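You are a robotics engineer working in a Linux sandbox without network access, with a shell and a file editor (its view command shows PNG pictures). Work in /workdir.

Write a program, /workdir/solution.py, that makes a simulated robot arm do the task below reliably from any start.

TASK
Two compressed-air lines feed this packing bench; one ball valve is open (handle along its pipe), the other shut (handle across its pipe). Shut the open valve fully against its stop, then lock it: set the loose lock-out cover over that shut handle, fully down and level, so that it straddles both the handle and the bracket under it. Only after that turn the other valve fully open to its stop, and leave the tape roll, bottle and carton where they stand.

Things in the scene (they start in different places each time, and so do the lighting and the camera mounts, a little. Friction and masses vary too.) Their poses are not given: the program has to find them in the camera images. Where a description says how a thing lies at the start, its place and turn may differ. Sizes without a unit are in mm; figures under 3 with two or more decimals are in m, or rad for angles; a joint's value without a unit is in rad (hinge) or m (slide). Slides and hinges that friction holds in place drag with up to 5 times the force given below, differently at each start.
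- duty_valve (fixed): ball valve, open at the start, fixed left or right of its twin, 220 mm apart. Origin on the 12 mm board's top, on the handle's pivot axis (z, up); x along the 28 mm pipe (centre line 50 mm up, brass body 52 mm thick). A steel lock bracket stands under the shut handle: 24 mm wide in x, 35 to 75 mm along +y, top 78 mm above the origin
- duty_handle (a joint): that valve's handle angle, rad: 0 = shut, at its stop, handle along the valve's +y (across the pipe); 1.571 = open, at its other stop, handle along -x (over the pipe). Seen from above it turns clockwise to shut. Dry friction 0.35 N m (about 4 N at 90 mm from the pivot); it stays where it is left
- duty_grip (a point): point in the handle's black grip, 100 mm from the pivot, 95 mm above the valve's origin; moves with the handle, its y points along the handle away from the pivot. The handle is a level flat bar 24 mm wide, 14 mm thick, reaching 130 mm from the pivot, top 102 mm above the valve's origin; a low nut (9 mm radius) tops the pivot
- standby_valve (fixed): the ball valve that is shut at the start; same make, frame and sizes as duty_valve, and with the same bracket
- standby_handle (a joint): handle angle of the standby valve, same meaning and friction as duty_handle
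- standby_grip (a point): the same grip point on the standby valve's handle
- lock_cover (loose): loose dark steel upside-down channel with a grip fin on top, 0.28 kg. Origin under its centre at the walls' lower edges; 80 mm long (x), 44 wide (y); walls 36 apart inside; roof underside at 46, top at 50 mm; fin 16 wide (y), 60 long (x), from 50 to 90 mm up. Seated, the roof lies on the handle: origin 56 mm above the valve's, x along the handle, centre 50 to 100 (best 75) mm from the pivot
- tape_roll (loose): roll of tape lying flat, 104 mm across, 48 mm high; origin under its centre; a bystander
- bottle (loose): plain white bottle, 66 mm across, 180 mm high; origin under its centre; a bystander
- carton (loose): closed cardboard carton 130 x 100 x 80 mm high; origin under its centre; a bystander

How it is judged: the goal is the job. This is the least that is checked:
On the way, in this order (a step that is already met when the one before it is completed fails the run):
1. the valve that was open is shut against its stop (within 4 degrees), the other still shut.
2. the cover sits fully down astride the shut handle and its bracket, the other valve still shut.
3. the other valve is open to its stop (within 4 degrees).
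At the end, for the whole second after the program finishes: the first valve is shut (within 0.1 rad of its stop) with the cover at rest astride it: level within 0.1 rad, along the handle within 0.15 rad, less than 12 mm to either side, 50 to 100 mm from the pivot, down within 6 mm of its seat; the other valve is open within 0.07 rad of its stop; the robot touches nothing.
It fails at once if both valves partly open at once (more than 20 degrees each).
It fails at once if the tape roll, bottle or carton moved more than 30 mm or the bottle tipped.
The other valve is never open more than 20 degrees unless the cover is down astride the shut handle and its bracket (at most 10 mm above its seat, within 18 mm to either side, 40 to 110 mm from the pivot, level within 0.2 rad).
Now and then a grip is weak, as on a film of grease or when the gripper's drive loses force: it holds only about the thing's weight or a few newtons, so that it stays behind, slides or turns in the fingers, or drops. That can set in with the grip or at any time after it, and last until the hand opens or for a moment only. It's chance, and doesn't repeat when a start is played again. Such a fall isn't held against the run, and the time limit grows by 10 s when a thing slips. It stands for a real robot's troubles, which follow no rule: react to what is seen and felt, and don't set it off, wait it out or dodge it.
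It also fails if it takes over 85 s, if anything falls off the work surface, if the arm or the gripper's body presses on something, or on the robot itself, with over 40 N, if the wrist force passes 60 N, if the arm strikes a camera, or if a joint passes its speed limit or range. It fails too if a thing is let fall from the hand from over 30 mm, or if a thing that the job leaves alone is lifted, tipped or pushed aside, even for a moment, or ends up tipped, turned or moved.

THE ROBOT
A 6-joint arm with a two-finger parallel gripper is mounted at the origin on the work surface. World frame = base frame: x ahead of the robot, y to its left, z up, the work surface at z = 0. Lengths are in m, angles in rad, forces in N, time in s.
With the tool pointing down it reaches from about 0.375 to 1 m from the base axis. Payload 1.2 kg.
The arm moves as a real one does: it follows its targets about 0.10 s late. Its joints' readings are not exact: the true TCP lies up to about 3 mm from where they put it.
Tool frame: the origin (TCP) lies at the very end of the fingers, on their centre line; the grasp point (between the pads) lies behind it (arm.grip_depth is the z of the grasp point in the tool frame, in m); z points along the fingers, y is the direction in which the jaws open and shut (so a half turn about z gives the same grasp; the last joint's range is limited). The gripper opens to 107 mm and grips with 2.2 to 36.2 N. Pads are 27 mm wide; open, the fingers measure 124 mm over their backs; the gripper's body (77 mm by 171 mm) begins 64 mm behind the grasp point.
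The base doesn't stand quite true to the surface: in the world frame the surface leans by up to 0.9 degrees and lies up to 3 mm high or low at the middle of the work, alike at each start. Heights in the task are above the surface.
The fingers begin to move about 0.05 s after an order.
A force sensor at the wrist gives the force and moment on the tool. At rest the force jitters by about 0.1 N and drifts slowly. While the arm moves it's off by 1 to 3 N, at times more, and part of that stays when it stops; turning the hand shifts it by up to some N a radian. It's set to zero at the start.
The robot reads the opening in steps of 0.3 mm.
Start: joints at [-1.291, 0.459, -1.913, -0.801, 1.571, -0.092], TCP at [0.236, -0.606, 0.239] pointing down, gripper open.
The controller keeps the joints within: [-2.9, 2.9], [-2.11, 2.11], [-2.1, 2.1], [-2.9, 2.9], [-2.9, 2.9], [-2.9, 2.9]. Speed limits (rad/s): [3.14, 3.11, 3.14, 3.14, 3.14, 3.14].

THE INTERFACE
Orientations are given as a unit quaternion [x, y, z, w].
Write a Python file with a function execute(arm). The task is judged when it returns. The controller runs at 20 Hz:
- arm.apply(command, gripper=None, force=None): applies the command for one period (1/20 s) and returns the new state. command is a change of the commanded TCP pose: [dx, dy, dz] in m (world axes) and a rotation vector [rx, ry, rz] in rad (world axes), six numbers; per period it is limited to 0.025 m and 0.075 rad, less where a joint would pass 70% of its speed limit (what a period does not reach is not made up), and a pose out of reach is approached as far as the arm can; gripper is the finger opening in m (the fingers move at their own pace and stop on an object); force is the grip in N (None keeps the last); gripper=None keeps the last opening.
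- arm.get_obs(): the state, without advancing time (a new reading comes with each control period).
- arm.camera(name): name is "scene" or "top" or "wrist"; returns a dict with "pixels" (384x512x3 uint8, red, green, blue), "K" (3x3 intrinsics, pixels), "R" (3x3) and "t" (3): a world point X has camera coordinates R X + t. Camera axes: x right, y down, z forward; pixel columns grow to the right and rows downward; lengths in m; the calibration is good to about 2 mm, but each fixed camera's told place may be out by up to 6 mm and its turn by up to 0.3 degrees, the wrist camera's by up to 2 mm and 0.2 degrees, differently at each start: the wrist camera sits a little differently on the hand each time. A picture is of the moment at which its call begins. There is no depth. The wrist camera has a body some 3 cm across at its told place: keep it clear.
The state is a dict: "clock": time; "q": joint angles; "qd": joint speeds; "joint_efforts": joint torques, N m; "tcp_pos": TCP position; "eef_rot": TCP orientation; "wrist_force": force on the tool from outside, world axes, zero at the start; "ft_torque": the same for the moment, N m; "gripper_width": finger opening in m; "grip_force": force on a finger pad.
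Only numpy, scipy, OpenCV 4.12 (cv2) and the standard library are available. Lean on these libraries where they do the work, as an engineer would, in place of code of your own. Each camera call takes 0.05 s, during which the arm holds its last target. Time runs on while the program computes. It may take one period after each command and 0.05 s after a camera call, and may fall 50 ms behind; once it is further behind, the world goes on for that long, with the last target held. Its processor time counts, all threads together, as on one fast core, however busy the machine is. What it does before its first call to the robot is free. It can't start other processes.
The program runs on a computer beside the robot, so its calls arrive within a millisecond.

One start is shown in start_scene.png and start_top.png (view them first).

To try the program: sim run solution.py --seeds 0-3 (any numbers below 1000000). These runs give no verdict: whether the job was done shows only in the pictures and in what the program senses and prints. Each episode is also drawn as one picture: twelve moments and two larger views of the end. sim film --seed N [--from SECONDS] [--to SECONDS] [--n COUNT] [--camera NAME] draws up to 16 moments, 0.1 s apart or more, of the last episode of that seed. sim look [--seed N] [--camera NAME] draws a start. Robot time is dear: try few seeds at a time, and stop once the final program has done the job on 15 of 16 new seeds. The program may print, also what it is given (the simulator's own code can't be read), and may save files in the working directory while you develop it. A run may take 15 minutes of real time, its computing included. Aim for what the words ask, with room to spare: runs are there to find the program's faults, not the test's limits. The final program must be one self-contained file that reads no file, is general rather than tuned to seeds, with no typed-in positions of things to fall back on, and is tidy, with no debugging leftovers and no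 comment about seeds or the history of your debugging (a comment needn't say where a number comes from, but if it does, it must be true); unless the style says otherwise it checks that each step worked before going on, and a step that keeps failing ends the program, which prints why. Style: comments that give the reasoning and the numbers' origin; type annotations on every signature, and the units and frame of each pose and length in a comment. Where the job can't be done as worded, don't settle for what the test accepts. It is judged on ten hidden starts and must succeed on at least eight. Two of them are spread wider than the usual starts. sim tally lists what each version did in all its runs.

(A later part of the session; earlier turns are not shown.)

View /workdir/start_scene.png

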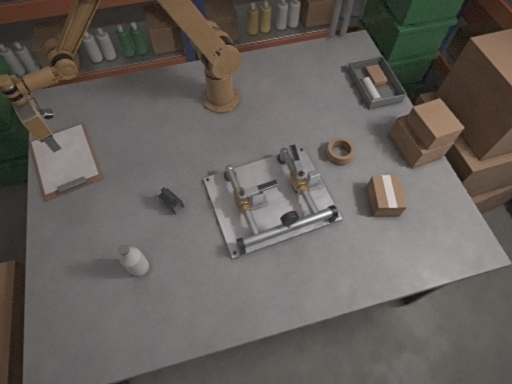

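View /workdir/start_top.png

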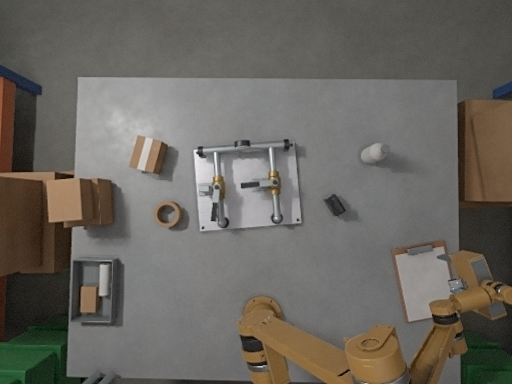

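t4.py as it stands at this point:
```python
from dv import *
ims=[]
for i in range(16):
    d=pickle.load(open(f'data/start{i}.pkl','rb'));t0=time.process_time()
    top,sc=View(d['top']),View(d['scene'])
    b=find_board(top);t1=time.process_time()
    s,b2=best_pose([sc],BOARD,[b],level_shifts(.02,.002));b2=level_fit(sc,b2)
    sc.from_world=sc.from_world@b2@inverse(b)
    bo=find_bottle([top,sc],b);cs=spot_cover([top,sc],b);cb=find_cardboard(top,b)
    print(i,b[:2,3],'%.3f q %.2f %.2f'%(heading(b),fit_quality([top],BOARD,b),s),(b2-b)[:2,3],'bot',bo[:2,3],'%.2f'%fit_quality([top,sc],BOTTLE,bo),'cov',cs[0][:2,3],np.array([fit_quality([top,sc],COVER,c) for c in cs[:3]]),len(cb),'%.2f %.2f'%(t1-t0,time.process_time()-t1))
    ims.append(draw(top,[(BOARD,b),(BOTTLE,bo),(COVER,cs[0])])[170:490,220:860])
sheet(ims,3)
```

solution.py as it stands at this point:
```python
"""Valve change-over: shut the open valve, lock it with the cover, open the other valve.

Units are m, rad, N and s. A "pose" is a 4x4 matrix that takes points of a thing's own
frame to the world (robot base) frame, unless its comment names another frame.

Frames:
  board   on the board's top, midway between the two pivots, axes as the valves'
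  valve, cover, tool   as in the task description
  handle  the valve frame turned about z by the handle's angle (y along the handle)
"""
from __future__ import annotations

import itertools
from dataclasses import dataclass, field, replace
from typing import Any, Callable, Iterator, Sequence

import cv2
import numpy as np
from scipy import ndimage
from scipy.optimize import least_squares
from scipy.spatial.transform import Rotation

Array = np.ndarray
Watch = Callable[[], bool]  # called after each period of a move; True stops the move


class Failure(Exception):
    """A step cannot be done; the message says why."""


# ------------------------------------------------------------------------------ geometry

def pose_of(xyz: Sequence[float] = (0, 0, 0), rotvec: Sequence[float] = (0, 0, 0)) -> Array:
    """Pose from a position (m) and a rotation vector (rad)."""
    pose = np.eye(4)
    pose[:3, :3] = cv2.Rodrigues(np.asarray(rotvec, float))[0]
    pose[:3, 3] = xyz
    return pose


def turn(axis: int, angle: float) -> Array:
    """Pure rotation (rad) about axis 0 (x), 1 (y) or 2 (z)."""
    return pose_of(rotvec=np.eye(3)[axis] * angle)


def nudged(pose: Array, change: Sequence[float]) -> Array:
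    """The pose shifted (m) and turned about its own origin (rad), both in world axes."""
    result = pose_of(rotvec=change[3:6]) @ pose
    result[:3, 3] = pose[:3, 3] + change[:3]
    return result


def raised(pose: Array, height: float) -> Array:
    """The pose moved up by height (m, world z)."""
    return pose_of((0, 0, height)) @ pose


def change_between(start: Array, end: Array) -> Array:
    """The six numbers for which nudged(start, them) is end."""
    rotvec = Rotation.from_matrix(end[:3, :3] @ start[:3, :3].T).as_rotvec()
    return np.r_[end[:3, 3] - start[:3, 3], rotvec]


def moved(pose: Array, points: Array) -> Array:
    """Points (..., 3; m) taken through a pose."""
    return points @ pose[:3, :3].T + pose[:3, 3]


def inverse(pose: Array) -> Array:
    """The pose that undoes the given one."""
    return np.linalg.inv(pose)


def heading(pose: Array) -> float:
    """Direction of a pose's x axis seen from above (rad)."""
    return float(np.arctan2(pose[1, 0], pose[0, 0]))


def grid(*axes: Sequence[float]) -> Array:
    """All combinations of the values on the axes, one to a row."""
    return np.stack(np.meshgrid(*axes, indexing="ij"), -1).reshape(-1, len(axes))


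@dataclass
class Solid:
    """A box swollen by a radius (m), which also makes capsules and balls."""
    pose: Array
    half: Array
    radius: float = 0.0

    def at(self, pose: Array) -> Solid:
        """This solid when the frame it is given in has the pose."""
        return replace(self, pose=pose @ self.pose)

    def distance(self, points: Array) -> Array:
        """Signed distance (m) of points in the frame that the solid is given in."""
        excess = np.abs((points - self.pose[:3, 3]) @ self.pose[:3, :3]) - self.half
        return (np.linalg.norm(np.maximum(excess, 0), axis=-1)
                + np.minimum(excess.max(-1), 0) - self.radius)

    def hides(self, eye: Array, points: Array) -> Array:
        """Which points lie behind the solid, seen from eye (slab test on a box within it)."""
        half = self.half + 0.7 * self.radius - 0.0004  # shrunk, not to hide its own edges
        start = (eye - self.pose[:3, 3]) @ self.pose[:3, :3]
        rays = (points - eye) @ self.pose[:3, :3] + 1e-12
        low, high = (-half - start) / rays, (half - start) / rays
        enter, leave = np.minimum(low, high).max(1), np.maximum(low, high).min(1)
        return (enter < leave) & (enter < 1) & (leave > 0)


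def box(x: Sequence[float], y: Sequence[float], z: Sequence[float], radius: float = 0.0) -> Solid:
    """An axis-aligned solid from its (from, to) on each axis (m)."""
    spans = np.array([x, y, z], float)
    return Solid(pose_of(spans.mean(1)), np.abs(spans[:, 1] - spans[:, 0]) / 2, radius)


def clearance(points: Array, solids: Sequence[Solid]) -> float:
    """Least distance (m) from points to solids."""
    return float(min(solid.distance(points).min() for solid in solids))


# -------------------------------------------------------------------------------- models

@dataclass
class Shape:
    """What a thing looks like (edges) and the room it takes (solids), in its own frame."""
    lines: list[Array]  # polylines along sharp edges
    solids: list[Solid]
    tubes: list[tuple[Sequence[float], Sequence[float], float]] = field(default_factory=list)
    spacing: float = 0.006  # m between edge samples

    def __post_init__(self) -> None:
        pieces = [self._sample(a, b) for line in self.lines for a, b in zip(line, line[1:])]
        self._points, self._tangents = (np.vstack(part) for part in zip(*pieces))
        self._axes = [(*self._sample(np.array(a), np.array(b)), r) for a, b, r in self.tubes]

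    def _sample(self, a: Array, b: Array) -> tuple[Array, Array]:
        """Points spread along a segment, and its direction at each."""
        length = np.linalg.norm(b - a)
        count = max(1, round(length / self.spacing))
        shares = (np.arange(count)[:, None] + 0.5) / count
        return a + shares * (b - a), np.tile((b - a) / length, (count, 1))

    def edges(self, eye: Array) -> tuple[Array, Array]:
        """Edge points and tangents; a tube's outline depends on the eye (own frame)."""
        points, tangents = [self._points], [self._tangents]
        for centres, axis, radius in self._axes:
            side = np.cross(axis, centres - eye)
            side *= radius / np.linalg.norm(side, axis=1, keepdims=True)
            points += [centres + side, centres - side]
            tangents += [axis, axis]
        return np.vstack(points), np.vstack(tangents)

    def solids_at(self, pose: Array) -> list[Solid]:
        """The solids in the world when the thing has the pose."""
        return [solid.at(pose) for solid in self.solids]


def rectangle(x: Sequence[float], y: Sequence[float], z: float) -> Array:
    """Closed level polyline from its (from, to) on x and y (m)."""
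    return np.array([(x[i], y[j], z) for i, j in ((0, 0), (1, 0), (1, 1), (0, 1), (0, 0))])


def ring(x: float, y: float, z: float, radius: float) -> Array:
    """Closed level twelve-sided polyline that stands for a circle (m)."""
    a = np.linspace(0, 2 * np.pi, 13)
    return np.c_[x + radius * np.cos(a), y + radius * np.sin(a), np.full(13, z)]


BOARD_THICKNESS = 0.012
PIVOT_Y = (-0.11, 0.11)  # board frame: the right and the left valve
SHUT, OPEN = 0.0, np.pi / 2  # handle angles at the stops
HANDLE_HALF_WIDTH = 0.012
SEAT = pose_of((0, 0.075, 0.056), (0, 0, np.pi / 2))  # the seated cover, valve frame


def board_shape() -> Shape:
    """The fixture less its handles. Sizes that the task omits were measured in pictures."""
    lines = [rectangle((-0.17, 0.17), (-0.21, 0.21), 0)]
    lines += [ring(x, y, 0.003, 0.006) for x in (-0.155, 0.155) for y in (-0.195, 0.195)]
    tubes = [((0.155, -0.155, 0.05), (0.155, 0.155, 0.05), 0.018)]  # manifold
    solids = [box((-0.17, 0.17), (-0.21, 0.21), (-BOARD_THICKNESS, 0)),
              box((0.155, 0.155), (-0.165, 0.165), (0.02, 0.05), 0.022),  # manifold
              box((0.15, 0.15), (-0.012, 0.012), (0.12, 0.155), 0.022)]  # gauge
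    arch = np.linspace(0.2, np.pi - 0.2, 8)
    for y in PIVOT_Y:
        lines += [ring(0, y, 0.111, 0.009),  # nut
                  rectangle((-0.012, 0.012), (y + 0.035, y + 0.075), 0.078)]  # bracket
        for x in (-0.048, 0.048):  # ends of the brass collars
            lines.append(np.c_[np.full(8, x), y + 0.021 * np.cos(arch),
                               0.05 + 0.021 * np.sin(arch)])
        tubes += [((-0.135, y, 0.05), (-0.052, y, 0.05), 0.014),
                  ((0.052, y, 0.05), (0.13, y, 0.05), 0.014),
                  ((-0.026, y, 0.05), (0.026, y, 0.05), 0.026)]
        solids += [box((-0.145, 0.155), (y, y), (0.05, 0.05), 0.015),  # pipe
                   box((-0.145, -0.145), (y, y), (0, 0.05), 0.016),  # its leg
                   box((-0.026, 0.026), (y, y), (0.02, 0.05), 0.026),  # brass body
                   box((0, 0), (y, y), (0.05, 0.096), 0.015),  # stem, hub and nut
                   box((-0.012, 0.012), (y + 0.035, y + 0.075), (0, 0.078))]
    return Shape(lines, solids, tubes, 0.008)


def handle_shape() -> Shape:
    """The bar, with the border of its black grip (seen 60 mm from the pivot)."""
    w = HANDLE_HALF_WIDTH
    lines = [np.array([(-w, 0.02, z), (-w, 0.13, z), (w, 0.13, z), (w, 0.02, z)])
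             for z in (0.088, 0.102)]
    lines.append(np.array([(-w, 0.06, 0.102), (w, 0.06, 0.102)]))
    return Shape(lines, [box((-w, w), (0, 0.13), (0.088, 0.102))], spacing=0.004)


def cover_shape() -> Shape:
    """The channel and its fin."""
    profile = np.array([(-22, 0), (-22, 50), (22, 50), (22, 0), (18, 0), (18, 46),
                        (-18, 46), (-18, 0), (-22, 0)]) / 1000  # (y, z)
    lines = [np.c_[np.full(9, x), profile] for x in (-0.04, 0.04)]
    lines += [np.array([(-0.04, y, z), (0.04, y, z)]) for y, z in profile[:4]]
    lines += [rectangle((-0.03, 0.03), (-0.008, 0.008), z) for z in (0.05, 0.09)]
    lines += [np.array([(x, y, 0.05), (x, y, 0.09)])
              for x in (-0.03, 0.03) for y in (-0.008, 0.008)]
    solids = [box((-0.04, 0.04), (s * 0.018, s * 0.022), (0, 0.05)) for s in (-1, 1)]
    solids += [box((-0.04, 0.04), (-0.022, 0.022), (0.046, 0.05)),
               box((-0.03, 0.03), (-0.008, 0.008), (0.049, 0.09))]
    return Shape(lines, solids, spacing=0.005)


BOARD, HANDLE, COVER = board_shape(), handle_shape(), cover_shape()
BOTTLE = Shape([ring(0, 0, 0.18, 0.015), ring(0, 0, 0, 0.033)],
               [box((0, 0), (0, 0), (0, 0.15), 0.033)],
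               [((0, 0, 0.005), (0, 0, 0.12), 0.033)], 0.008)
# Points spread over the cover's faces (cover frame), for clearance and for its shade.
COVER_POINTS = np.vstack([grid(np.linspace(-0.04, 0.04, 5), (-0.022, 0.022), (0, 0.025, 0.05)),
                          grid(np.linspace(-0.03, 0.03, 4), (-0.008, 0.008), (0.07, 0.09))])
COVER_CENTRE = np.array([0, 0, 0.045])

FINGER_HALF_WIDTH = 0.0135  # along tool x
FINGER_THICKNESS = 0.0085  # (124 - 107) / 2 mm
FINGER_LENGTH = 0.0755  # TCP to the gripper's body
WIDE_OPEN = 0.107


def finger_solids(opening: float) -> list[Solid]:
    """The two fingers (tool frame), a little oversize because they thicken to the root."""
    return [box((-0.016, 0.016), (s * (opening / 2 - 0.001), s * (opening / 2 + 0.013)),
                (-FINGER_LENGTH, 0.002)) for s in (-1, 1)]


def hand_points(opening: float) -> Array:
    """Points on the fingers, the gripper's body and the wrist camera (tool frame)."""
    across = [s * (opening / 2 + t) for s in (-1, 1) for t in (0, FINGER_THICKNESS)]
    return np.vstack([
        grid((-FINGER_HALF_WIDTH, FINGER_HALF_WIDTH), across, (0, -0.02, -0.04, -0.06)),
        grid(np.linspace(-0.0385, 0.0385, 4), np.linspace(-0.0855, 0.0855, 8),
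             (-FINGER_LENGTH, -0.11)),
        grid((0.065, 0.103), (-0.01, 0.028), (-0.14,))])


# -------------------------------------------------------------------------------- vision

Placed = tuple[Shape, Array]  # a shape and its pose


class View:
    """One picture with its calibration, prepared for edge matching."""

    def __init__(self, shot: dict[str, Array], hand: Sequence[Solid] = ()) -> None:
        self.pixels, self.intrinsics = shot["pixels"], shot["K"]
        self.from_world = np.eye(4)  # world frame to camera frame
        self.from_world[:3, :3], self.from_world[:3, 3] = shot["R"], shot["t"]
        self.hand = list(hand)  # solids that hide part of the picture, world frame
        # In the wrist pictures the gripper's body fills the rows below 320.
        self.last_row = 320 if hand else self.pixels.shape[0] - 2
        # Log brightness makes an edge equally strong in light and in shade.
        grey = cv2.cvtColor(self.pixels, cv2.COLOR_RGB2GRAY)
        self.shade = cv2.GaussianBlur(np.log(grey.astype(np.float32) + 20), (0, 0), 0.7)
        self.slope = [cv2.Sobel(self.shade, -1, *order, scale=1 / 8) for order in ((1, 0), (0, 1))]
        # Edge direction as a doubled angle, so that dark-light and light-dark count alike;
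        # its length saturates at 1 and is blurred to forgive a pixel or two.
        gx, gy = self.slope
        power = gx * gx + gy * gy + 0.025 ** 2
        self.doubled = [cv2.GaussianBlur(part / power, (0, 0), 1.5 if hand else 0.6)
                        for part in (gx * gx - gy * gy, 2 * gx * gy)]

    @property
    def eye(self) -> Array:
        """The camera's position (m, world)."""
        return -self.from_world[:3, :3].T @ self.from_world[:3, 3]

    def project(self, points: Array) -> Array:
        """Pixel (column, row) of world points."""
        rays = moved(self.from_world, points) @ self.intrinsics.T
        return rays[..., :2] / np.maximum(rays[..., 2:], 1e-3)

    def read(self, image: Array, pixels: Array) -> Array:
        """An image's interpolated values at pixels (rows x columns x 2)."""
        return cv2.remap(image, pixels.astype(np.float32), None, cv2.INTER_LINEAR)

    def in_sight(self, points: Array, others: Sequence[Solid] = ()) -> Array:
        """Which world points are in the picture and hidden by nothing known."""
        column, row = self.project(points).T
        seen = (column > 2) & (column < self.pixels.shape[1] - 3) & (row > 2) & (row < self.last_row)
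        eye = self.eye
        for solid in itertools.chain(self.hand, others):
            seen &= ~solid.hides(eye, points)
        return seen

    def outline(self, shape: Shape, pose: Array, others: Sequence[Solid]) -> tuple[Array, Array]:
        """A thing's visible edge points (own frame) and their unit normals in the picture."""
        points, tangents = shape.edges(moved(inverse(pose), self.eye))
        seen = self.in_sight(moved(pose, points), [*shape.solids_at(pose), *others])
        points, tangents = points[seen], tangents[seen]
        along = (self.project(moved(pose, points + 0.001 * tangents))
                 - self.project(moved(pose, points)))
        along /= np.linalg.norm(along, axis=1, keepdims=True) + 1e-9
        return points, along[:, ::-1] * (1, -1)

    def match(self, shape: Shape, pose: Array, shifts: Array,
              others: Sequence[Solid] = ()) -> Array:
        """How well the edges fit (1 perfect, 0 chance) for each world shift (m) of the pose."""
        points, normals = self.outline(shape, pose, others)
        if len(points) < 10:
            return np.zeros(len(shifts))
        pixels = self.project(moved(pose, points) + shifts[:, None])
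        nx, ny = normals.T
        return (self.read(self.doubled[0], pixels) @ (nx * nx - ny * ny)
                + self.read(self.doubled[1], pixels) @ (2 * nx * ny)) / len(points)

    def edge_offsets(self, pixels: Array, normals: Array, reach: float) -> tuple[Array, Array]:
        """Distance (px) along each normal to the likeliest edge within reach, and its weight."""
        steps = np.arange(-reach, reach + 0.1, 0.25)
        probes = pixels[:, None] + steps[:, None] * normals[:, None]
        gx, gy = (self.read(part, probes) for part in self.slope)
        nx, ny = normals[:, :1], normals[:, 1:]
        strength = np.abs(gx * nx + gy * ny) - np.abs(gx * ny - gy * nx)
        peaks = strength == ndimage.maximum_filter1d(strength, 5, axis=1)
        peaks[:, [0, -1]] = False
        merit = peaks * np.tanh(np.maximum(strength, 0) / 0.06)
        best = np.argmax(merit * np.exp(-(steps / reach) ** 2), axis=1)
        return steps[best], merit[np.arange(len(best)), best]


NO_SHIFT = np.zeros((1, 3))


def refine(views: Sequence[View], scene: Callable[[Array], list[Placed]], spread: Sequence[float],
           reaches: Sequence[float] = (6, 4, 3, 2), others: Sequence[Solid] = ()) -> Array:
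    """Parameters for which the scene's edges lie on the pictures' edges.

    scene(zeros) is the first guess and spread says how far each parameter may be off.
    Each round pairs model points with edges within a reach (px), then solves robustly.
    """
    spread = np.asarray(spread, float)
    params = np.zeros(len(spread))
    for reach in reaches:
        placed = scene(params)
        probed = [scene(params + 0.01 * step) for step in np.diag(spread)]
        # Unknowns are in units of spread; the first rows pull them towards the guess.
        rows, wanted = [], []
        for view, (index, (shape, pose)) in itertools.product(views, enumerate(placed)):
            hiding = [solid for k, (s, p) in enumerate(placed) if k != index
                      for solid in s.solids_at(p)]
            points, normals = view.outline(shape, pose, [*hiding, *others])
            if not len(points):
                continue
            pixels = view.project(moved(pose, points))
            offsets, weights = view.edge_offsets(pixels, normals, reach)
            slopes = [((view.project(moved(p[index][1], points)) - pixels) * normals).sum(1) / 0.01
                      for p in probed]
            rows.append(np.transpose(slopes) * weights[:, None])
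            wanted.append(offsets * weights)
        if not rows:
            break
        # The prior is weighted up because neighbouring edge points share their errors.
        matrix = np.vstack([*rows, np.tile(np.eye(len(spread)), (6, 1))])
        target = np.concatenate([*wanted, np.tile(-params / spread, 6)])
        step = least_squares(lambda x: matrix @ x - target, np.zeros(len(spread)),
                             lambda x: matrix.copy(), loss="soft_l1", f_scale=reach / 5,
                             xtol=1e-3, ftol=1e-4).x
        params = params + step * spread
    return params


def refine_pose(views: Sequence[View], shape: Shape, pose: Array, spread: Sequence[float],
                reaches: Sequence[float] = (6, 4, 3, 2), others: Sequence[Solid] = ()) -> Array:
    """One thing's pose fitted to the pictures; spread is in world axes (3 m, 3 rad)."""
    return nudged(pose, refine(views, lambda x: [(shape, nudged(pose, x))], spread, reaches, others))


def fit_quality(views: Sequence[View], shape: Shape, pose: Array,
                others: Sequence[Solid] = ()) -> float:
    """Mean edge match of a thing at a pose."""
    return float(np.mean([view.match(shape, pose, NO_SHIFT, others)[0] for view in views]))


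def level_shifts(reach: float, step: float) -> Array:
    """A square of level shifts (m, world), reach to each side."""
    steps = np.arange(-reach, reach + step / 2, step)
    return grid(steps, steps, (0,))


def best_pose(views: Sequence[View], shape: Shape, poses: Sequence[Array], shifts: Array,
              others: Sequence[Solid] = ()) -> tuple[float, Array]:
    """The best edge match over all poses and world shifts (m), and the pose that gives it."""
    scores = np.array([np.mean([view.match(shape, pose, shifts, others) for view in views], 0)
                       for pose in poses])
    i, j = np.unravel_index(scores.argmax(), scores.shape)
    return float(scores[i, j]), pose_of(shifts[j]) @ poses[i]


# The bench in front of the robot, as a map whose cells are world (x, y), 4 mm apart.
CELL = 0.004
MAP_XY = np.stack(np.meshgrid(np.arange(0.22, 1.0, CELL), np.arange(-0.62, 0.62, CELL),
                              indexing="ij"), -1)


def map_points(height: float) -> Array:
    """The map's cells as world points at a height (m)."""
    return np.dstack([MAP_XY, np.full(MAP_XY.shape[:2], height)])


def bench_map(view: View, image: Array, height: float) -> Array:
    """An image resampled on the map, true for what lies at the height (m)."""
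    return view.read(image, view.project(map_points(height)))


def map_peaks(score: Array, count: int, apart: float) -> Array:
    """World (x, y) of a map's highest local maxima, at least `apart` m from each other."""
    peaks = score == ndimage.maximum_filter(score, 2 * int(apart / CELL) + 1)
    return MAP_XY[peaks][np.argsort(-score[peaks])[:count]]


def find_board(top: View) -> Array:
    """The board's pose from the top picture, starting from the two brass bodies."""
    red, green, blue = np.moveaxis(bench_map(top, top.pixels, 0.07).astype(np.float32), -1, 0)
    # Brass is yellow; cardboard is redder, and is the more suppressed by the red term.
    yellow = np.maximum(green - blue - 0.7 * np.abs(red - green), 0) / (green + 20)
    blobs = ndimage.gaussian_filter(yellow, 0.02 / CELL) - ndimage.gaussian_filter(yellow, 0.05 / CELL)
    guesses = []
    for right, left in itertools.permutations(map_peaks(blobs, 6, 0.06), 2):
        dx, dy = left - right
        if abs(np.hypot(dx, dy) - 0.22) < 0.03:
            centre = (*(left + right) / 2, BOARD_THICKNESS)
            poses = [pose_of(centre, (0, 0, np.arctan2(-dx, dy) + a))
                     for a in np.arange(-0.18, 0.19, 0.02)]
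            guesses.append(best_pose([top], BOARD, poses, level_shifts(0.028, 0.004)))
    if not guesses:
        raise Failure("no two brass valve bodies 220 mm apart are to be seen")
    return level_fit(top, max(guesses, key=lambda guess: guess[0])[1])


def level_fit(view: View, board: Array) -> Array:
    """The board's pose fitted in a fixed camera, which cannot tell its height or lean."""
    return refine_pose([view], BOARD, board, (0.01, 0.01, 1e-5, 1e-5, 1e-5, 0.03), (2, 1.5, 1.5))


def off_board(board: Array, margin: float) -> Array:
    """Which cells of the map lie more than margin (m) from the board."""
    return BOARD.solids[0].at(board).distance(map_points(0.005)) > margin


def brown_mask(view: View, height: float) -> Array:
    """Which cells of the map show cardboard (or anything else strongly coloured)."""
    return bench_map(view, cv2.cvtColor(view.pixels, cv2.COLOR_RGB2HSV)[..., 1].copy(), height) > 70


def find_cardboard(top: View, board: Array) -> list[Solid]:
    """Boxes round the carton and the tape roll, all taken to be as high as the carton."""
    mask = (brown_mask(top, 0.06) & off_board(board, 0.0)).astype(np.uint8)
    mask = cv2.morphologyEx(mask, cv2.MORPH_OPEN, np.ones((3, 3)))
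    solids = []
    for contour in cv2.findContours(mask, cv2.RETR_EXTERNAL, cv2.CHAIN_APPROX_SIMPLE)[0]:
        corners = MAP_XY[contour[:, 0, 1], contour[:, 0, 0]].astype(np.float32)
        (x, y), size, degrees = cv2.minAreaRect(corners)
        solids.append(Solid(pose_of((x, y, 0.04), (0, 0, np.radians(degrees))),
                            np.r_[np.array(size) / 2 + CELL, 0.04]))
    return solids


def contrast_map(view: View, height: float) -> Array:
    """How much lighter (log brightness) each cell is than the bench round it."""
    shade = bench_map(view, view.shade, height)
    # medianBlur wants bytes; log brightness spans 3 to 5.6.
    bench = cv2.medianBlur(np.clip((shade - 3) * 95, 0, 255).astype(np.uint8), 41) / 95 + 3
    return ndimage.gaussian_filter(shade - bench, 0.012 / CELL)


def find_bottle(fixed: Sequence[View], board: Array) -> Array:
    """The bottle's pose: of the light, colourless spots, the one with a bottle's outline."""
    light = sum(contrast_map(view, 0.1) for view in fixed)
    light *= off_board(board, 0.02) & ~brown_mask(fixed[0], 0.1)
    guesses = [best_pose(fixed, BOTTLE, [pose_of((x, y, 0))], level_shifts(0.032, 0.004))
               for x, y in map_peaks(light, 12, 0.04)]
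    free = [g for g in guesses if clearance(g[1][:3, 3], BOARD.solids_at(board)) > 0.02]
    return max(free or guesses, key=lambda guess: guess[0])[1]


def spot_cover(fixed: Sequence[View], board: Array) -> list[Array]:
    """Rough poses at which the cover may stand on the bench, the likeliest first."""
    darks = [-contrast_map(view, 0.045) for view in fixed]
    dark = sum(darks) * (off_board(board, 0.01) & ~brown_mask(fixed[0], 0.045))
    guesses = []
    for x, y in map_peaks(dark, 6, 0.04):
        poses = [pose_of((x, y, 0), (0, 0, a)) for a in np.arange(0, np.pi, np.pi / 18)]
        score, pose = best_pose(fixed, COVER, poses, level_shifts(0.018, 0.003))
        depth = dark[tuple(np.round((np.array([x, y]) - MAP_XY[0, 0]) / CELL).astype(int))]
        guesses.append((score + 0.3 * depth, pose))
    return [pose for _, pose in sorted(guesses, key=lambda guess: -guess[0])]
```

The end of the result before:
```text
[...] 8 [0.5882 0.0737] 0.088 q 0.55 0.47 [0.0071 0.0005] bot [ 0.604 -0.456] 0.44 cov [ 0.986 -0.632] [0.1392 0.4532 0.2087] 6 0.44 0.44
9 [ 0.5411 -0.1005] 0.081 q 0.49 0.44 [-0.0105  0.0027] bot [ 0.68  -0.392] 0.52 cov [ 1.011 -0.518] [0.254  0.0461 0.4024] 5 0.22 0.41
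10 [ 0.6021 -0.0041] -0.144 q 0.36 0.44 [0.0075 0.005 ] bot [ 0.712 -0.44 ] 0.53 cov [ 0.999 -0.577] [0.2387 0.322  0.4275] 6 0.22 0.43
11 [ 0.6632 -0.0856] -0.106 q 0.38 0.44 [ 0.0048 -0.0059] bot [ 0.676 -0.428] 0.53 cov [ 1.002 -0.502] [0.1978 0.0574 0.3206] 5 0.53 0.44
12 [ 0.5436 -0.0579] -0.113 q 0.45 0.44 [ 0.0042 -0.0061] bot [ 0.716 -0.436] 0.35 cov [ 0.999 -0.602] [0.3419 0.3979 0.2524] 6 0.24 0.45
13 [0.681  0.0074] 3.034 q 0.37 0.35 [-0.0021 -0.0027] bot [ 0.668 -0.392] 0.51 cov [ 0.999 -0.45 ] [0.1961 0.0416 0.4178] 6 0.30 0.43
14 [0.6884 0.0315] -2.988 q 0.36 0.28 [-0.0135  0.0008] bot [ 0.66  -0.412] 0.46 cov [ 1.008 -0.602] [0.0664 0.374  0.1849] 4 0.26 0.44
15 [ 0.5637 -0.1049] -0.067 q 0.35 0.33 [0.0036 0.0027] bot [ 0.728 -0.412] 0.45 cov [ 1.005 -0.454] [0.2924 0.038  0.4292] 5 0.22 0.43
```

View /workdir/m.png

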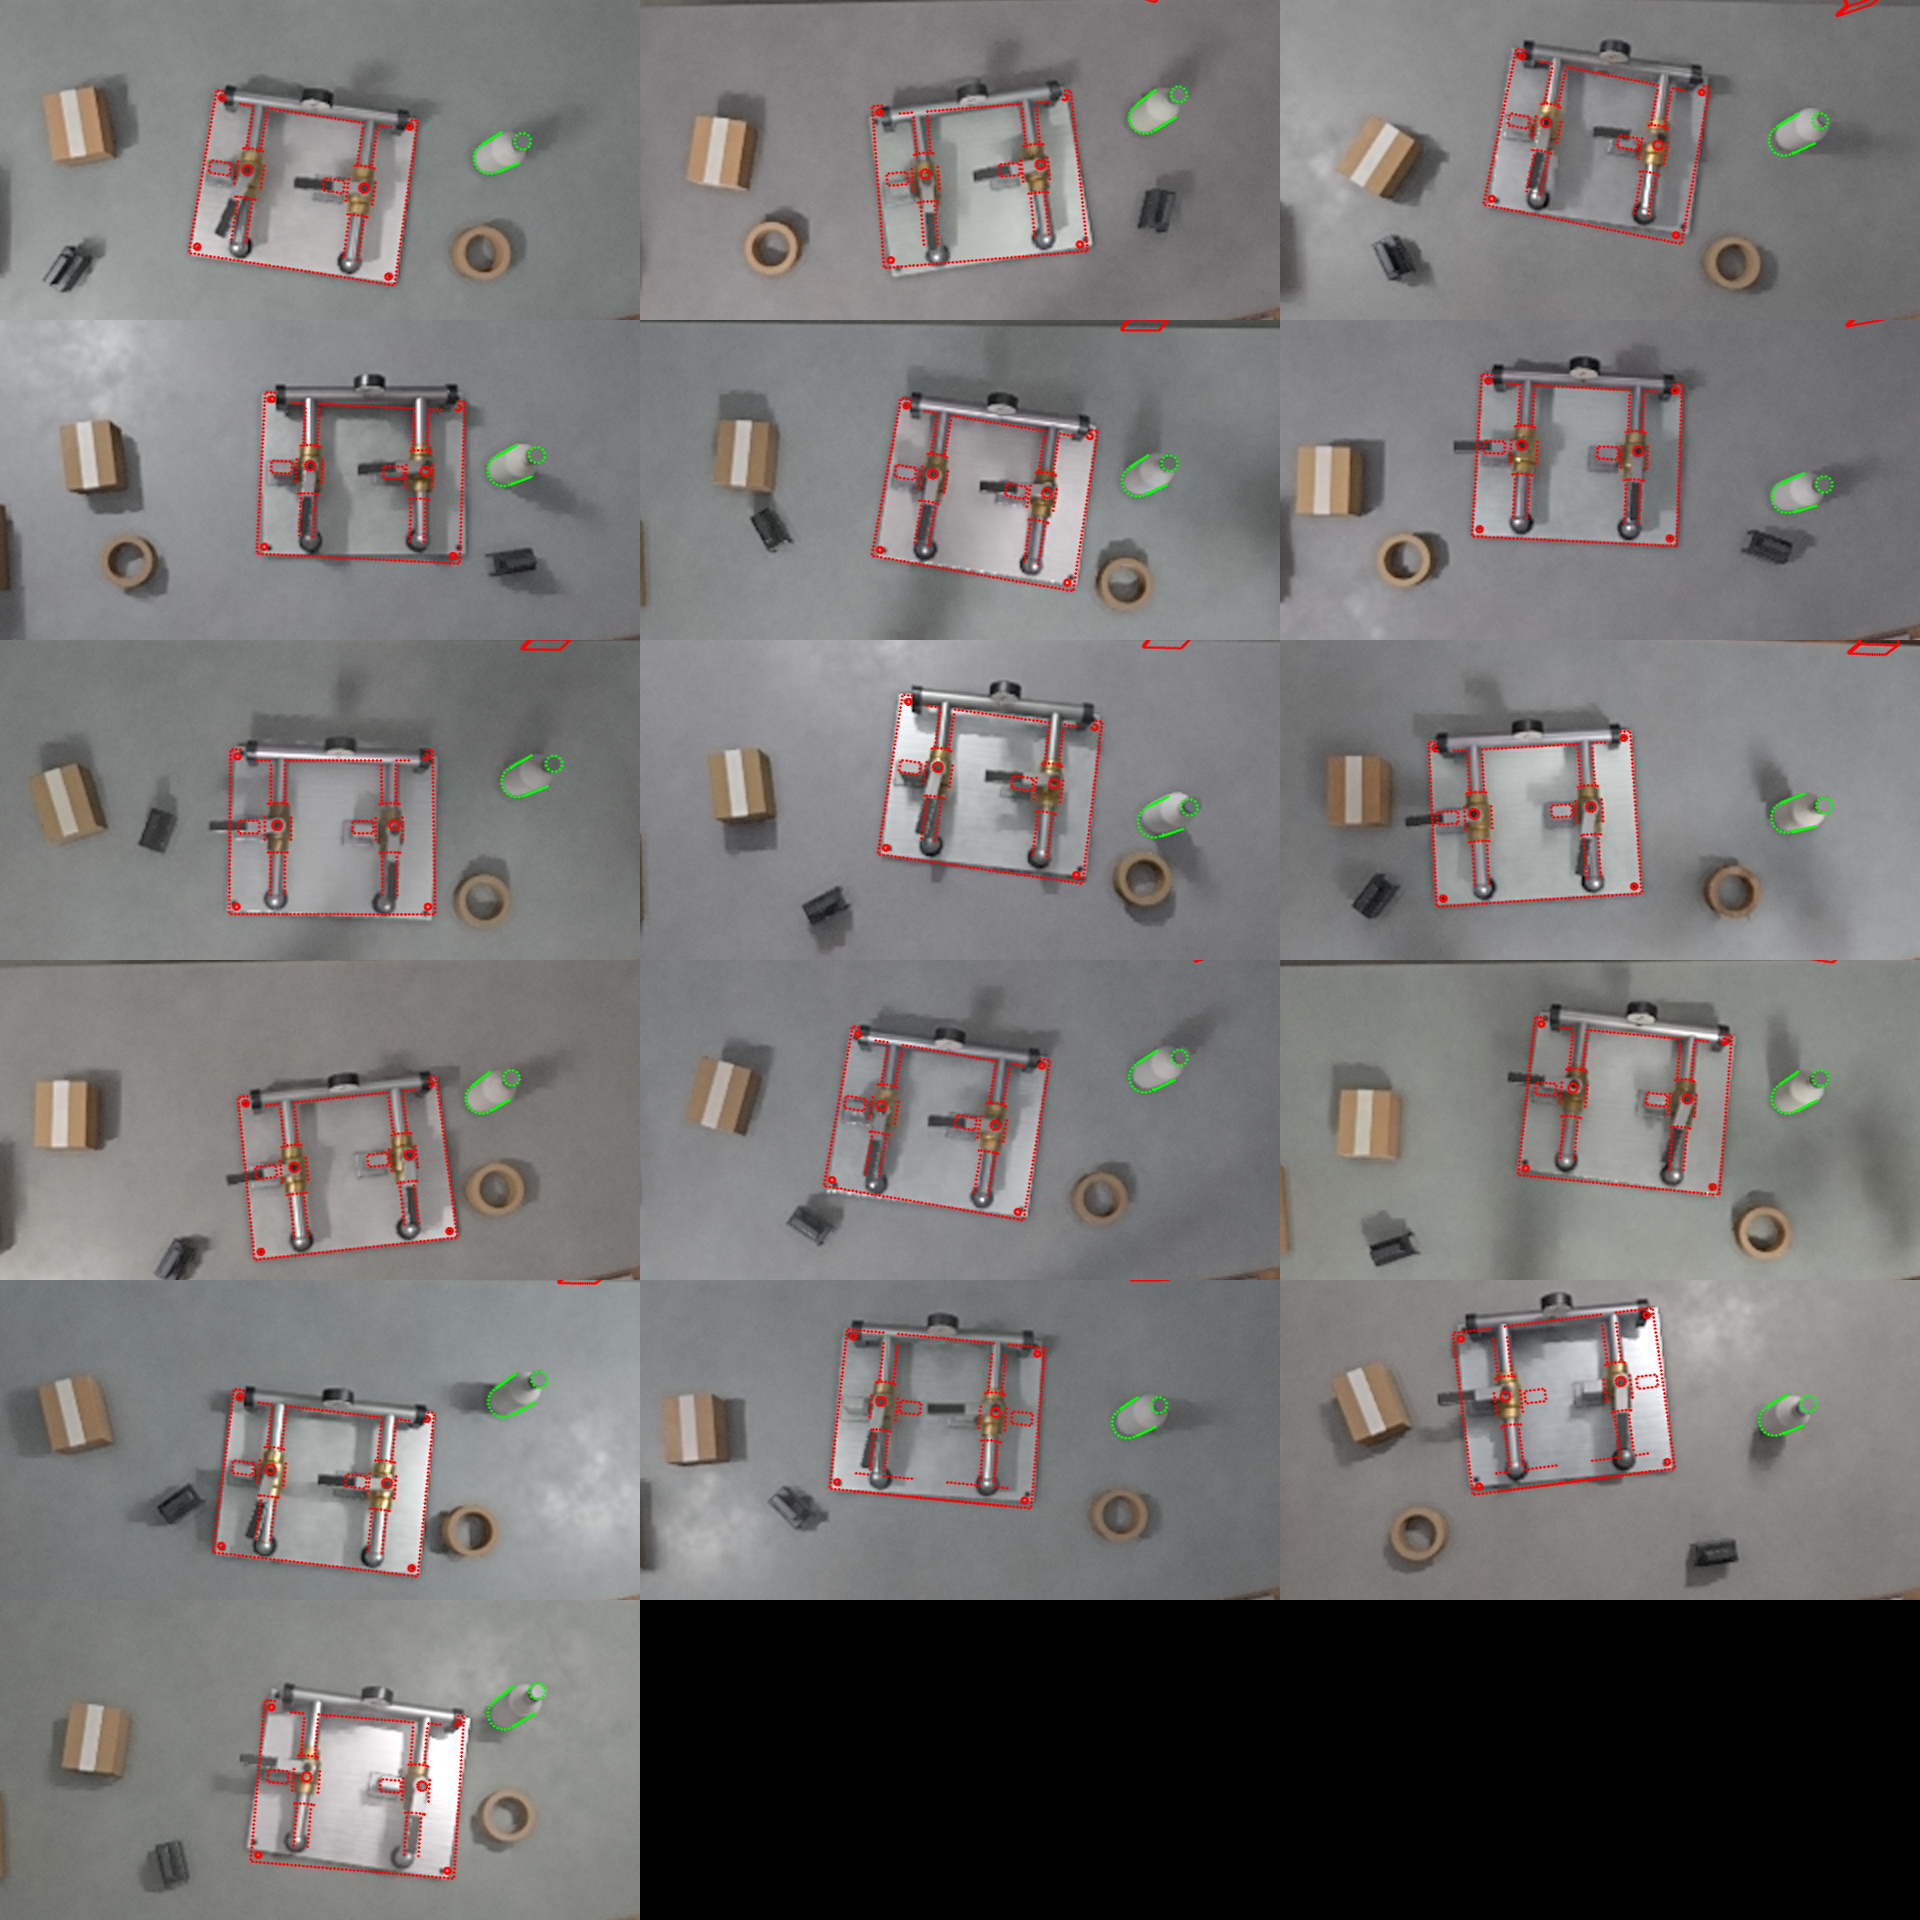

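```bash
cd /workdir; python3 - <<'E'
s=open('solution.py').read()
def rep(a,b):
    global s
    assert s.count(a)==1,(a,s.count(a))
    s=s.replace(a,b)
rep('''    spacing: float = 0.006  # m between edge samples
''','''    spacing: float = 0.006  # m between edge samples
    marks: dict[str, Array] = field(default_factory=dict)  # surface points by their tint
''')
rep('''    arch = np''','''    dark = [grid((0.155,), (-0.172, 0.172), (0.07,)),  # clamps
            grid((0.15,), (-0.015, 0.015), (0.172,)),  # gauge
            grid((-0.155, 0.155), (-0.195, 0.195), (0.003,)),  # bolts
            grid((0,), PIVOT_Y, (0.111,))]  # nuts
    brass = [grid((-0.043, -0.033, 0.033, 0.043), (y - 0.015, y, y + 0.015), (0.069,))
             for y in PIVOT_Y]
    arch = np''')
rep("return Shape(lines, solids, tubes, 0.008)",'''return Shape(lines, solids, tubes, 0.008, {"dark": np.vstack(dark), "brass": np.vstack(brass)})''')
rep('''    return Shape(lines, [box((-w, w), (0, 0.13), (0.088, 0.102))], spacing=0.004)''','''    grip = grid((-0.007, 0.007), np.linspace(0.066, 0.124, 6), (0.102,))
    return Shape(lines, [box((-w, w), (0, 0.13), (0.088, 0.102))], [], 0.004, {"dark": grip})''')
rep('''    return Shape(lines, solids, spacing=0.005)''','''    inside = np.vstack([grid(np.linspace(-0.035, 0.035, 5), (-0.02, 0.02), (0.008, 0.028, 0.048)),
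                        grid(np.linspace(-0.025, 0.025, 4), (-0.005, 0.005), (0.065, 0.085))])
    return Shape(lines, solids, [], 0.005, {"dark": inside})''')
rep("for clearance and for its shade.","to check its clearance.")
rep('''                        for part in (gx * gx - gy * gy, 2 * gx * gy)]
''','''                        for part in (gx * gx - gy * gy, 2 * gx * gy)]
        # Brightness relative to the median over some 0.2 m round each pixel.
        small = cv2.resize(grey, None, fx=0.25, fy=0.25, interpolation=cv2.INTER_AREA)
        around = cv2.resize(cv2.medianBlur(small, 71 if hand else 13), grey.shape[::-1])
        self.contrast = self.shade - np.log(around.astype(np.float32) + 20)
        # Brass is yellow; the red term keeps cardboard, which is redder, lower.
        red, green, blue = cv2.split(self.pixels.astype(np.float32))
        yellow = (green - blue - 0.7 * np.abs(red - green)) / (green + 20)
        self.tints = {"dark": np.clip(-self.contrast / 0.5, 0, 1), "brass": np.clip(yellow / 0.2, 0, 1)}
''')
rep('''        """How well the edges fit (1 perfect, 0 chance) for each world shift (m) of the pose."""''','''        """How well a thing fits for each world shift (m) of its pose.

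        Edges give up to 1 (0 by chance), and each tint of the thing's marks up to 0.4 more.
        """''')
rep('''        return (self.read(self.doubled[0], pixels) @ (nx * nx - ny * ny)
                + self.read(self.doubled[1], pixels) @ (2 * nx * ny)) / len(points)
''','''        score = (self.read(self.doubled[0], pixels) @ (nx * nx - ny * ny)
                 + self.read(self.doubled[1], pixels) @ (2 * nx * ny)) / len(points)
        for tint, marks in shape.marks.items():
            marks = moved(pose, marks)
            marks = marks[self.in_sight(marks, others)]
            if len(marks):
                score += 0.4 * self.read(self.tints[tint], self.project(marks + shifts[:, None])).mean(1)
        return score
''')
a=s.index("    red, green, blue = np.moveaxis");b=s.index("    blobs = ")
s=s[:a]+'''    yellow = bench_map(top, top.tints["brass"], 0.07)\n'''+s[b:]
a=s.index("    shade = bench_map(view, view.shade");b=s.index("def find_bottle")
s=s[:a]+'''    return ndimage.gaussian_filter(bench_map(view, view.contrast, height), 0.012 / CELL)\n\n\n'''+s[b:]
rep('''    return BOARD.solids[0].at(board).distance(map_points(0.005)) > margin''','''    return (BOARD.solids[0].at(board).distance(map_points(0.005)) > margin) & IN_REACH''')
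rep('''"""Which cells of the map lie more''','''"""Which cells of the map are within reach and more''')
rep('''indexing="ij"), -1)


def map_points''','''indexing="ij"), -1)
IN_REACH = np.linalg.norm(MAP_XY, axis=-1) < 0.9


def map_points''')
a=s.index("        score, pose = best_pose(fixed, COVER");b=s.index("    return [pose for _")
s=s[:a]+'''        guesses.append(best_pose(fixed, COVER, poses, level_shifts(0.018, 0.003)))\n'''+s[b:]
rep("if abs(np.hypot(dx, dy) - 0.22) < 0.03:","if abs(np.hypot(dx, dy) - 0.22) < 0.03 and dy > 0:  # the pipes point away from the robot")
rep('''    return level_fit(top, max(guesses, key=lambda guess: guess[0])[1])''','''    return max(guesses, key=lambda guess: guess[0])[1]''')
open('solution.py','w').write(s)
E
sed -i 's/;b2=level_fit(sc,b2)//' t4.py; OMP_NUM_THREADS=1 python3 t4.py
```

View /workdir/m.png

```text
0 [ 0.578 -0.02 ] -0.204 q 0.82 0.60 [-0.008 -0.   ] bot [ 0.636 -0.4  ] 0.57 cov [0.422 0.433] [0.6053 0.536  0.4686] 5 0.43 0.74
1 [ 0.578 -0.08 ] 0.056 q 0.63 0.60 [ 0.018 -0.012] bot [ 0.708 -0.428] 0.50 cov [ 0.507 -0.44 ] [0.7282 0.5807 0.5217] 5 0.18 0.71
2 [ 0.668 -0.048] -0.187 q 0.70 0.58 [0.008 0.004] bot [ 0.688 -0.452] 0.52 cov [0.422 0.36 ] [0.7796 0.56   0.4575] 5 0.33 0.71
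3 [ 0.62 -0.11] -0.035 q 0.72 0.63 [0.008 0.002] bot [ 0.64 -0.4 ] 0.58 cov [ 0.45  -0.411] [0.8634 0.5126 0.4841] 6 0.34 0.62
4 [ 0.616 -0.08 ] -0.187 q 0.69 0.63 [ 0.006 -0.004] bot [ 0.644 -0.4  ] 0.48 cov [0.521 0.358] [0.7716 0.5031 0.4479] 6 0.13 0.54
5 [ 0.664 -0.008] -0.027 q 0.81 0.80 [-0.002 -0.008] bot [ 0.58 -0.44] 0.61 cov [ 0.477 -0.384] [0.8421 0.5623 0.4983] 6 0.25 0.54
6 [ 0.572 -0.082] 0.043 q 0.59 0.58 [ 0.012 -0.   ] bot [ 0.676 -0.452] 0.46 cov [0.565 0.278] [0.8142 0.4625 0.4612] 6 0.16 0.58
7 [ 0.658 -0.088] -0.136 q 0.77 0.67 [-0.002  0.006] bot [ 0.604 -0.428] 0.58 cov [0.407 0.24 ] [0.7104 0.3937 0.3553] 6 0.26 0.66
8 [0.586 0.072] 0.136 q 0.79 0.64 [ 0.008 -0.   ] bot [ 0.604 -0.452] 0.43 cov [0.419 0.385] [0.8119 0.4855 0.4053] 5 0.33 0.64
9 [ 0.542 -0.1  ] 0.101 q 0.95 0.80 [-0.01   0.002] bot [ 0.68  -0.392] 0.51 cov [0.359 0.25 ] [0.7404 0.5081 0.4887] 5 0.20 0.71
10 [ 0.598 -0.006] -0.164 q 0.69 0.64 [0.014 0.01 ] bot [ 0.716 -0.444] 0.56 cov [0.377 0.244] [0.7545 0.4383 0.4491] 6 0.18 0.88
11 [ 0.666 -0.09 ] -0.086 q 0.75 0.68 [ 0.    -0.002] bot [ 0.676 -0.428] 0.50 cov [0.363 0.389] [0.7876 0.4899 0.412 ] 5 0.39 0.86
12 [ 0.54  -0.056] -0.153 q 0.77 0.60 [ 0.008 -0.006] bot [ 0.716 -0.436] 0.36 cov [0.492 0.233] [0.7809 0.5025 0.4504] 6 0.21 0.63
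13 [0.678 0.008] -0.136 q 0.68 0.63 [ 0.01 -0.  ] bot [ 0.668 -0.396] 0.49 cov [0.48  0.299] [0.7385 0.585  0.4254] 6 0.25 0.59
14 [0.69  0.028] 0.170 q 0.70 0.63 [0.004 0.002] bot [ 0.656 -0.408] 0.40 cov [ 0.38  -0.282] [0.8754 0.4327 0.3899] 4 0.15 0.57
15 [ 0.566 -0.106] -0.053 q 0.56 0.57 [0.006 0.006] bot [ 0.728 -0.416] 0.47 cov [0.403 0.268] [0.7819 0.374  0.3291] 5 0.14 0.52
```

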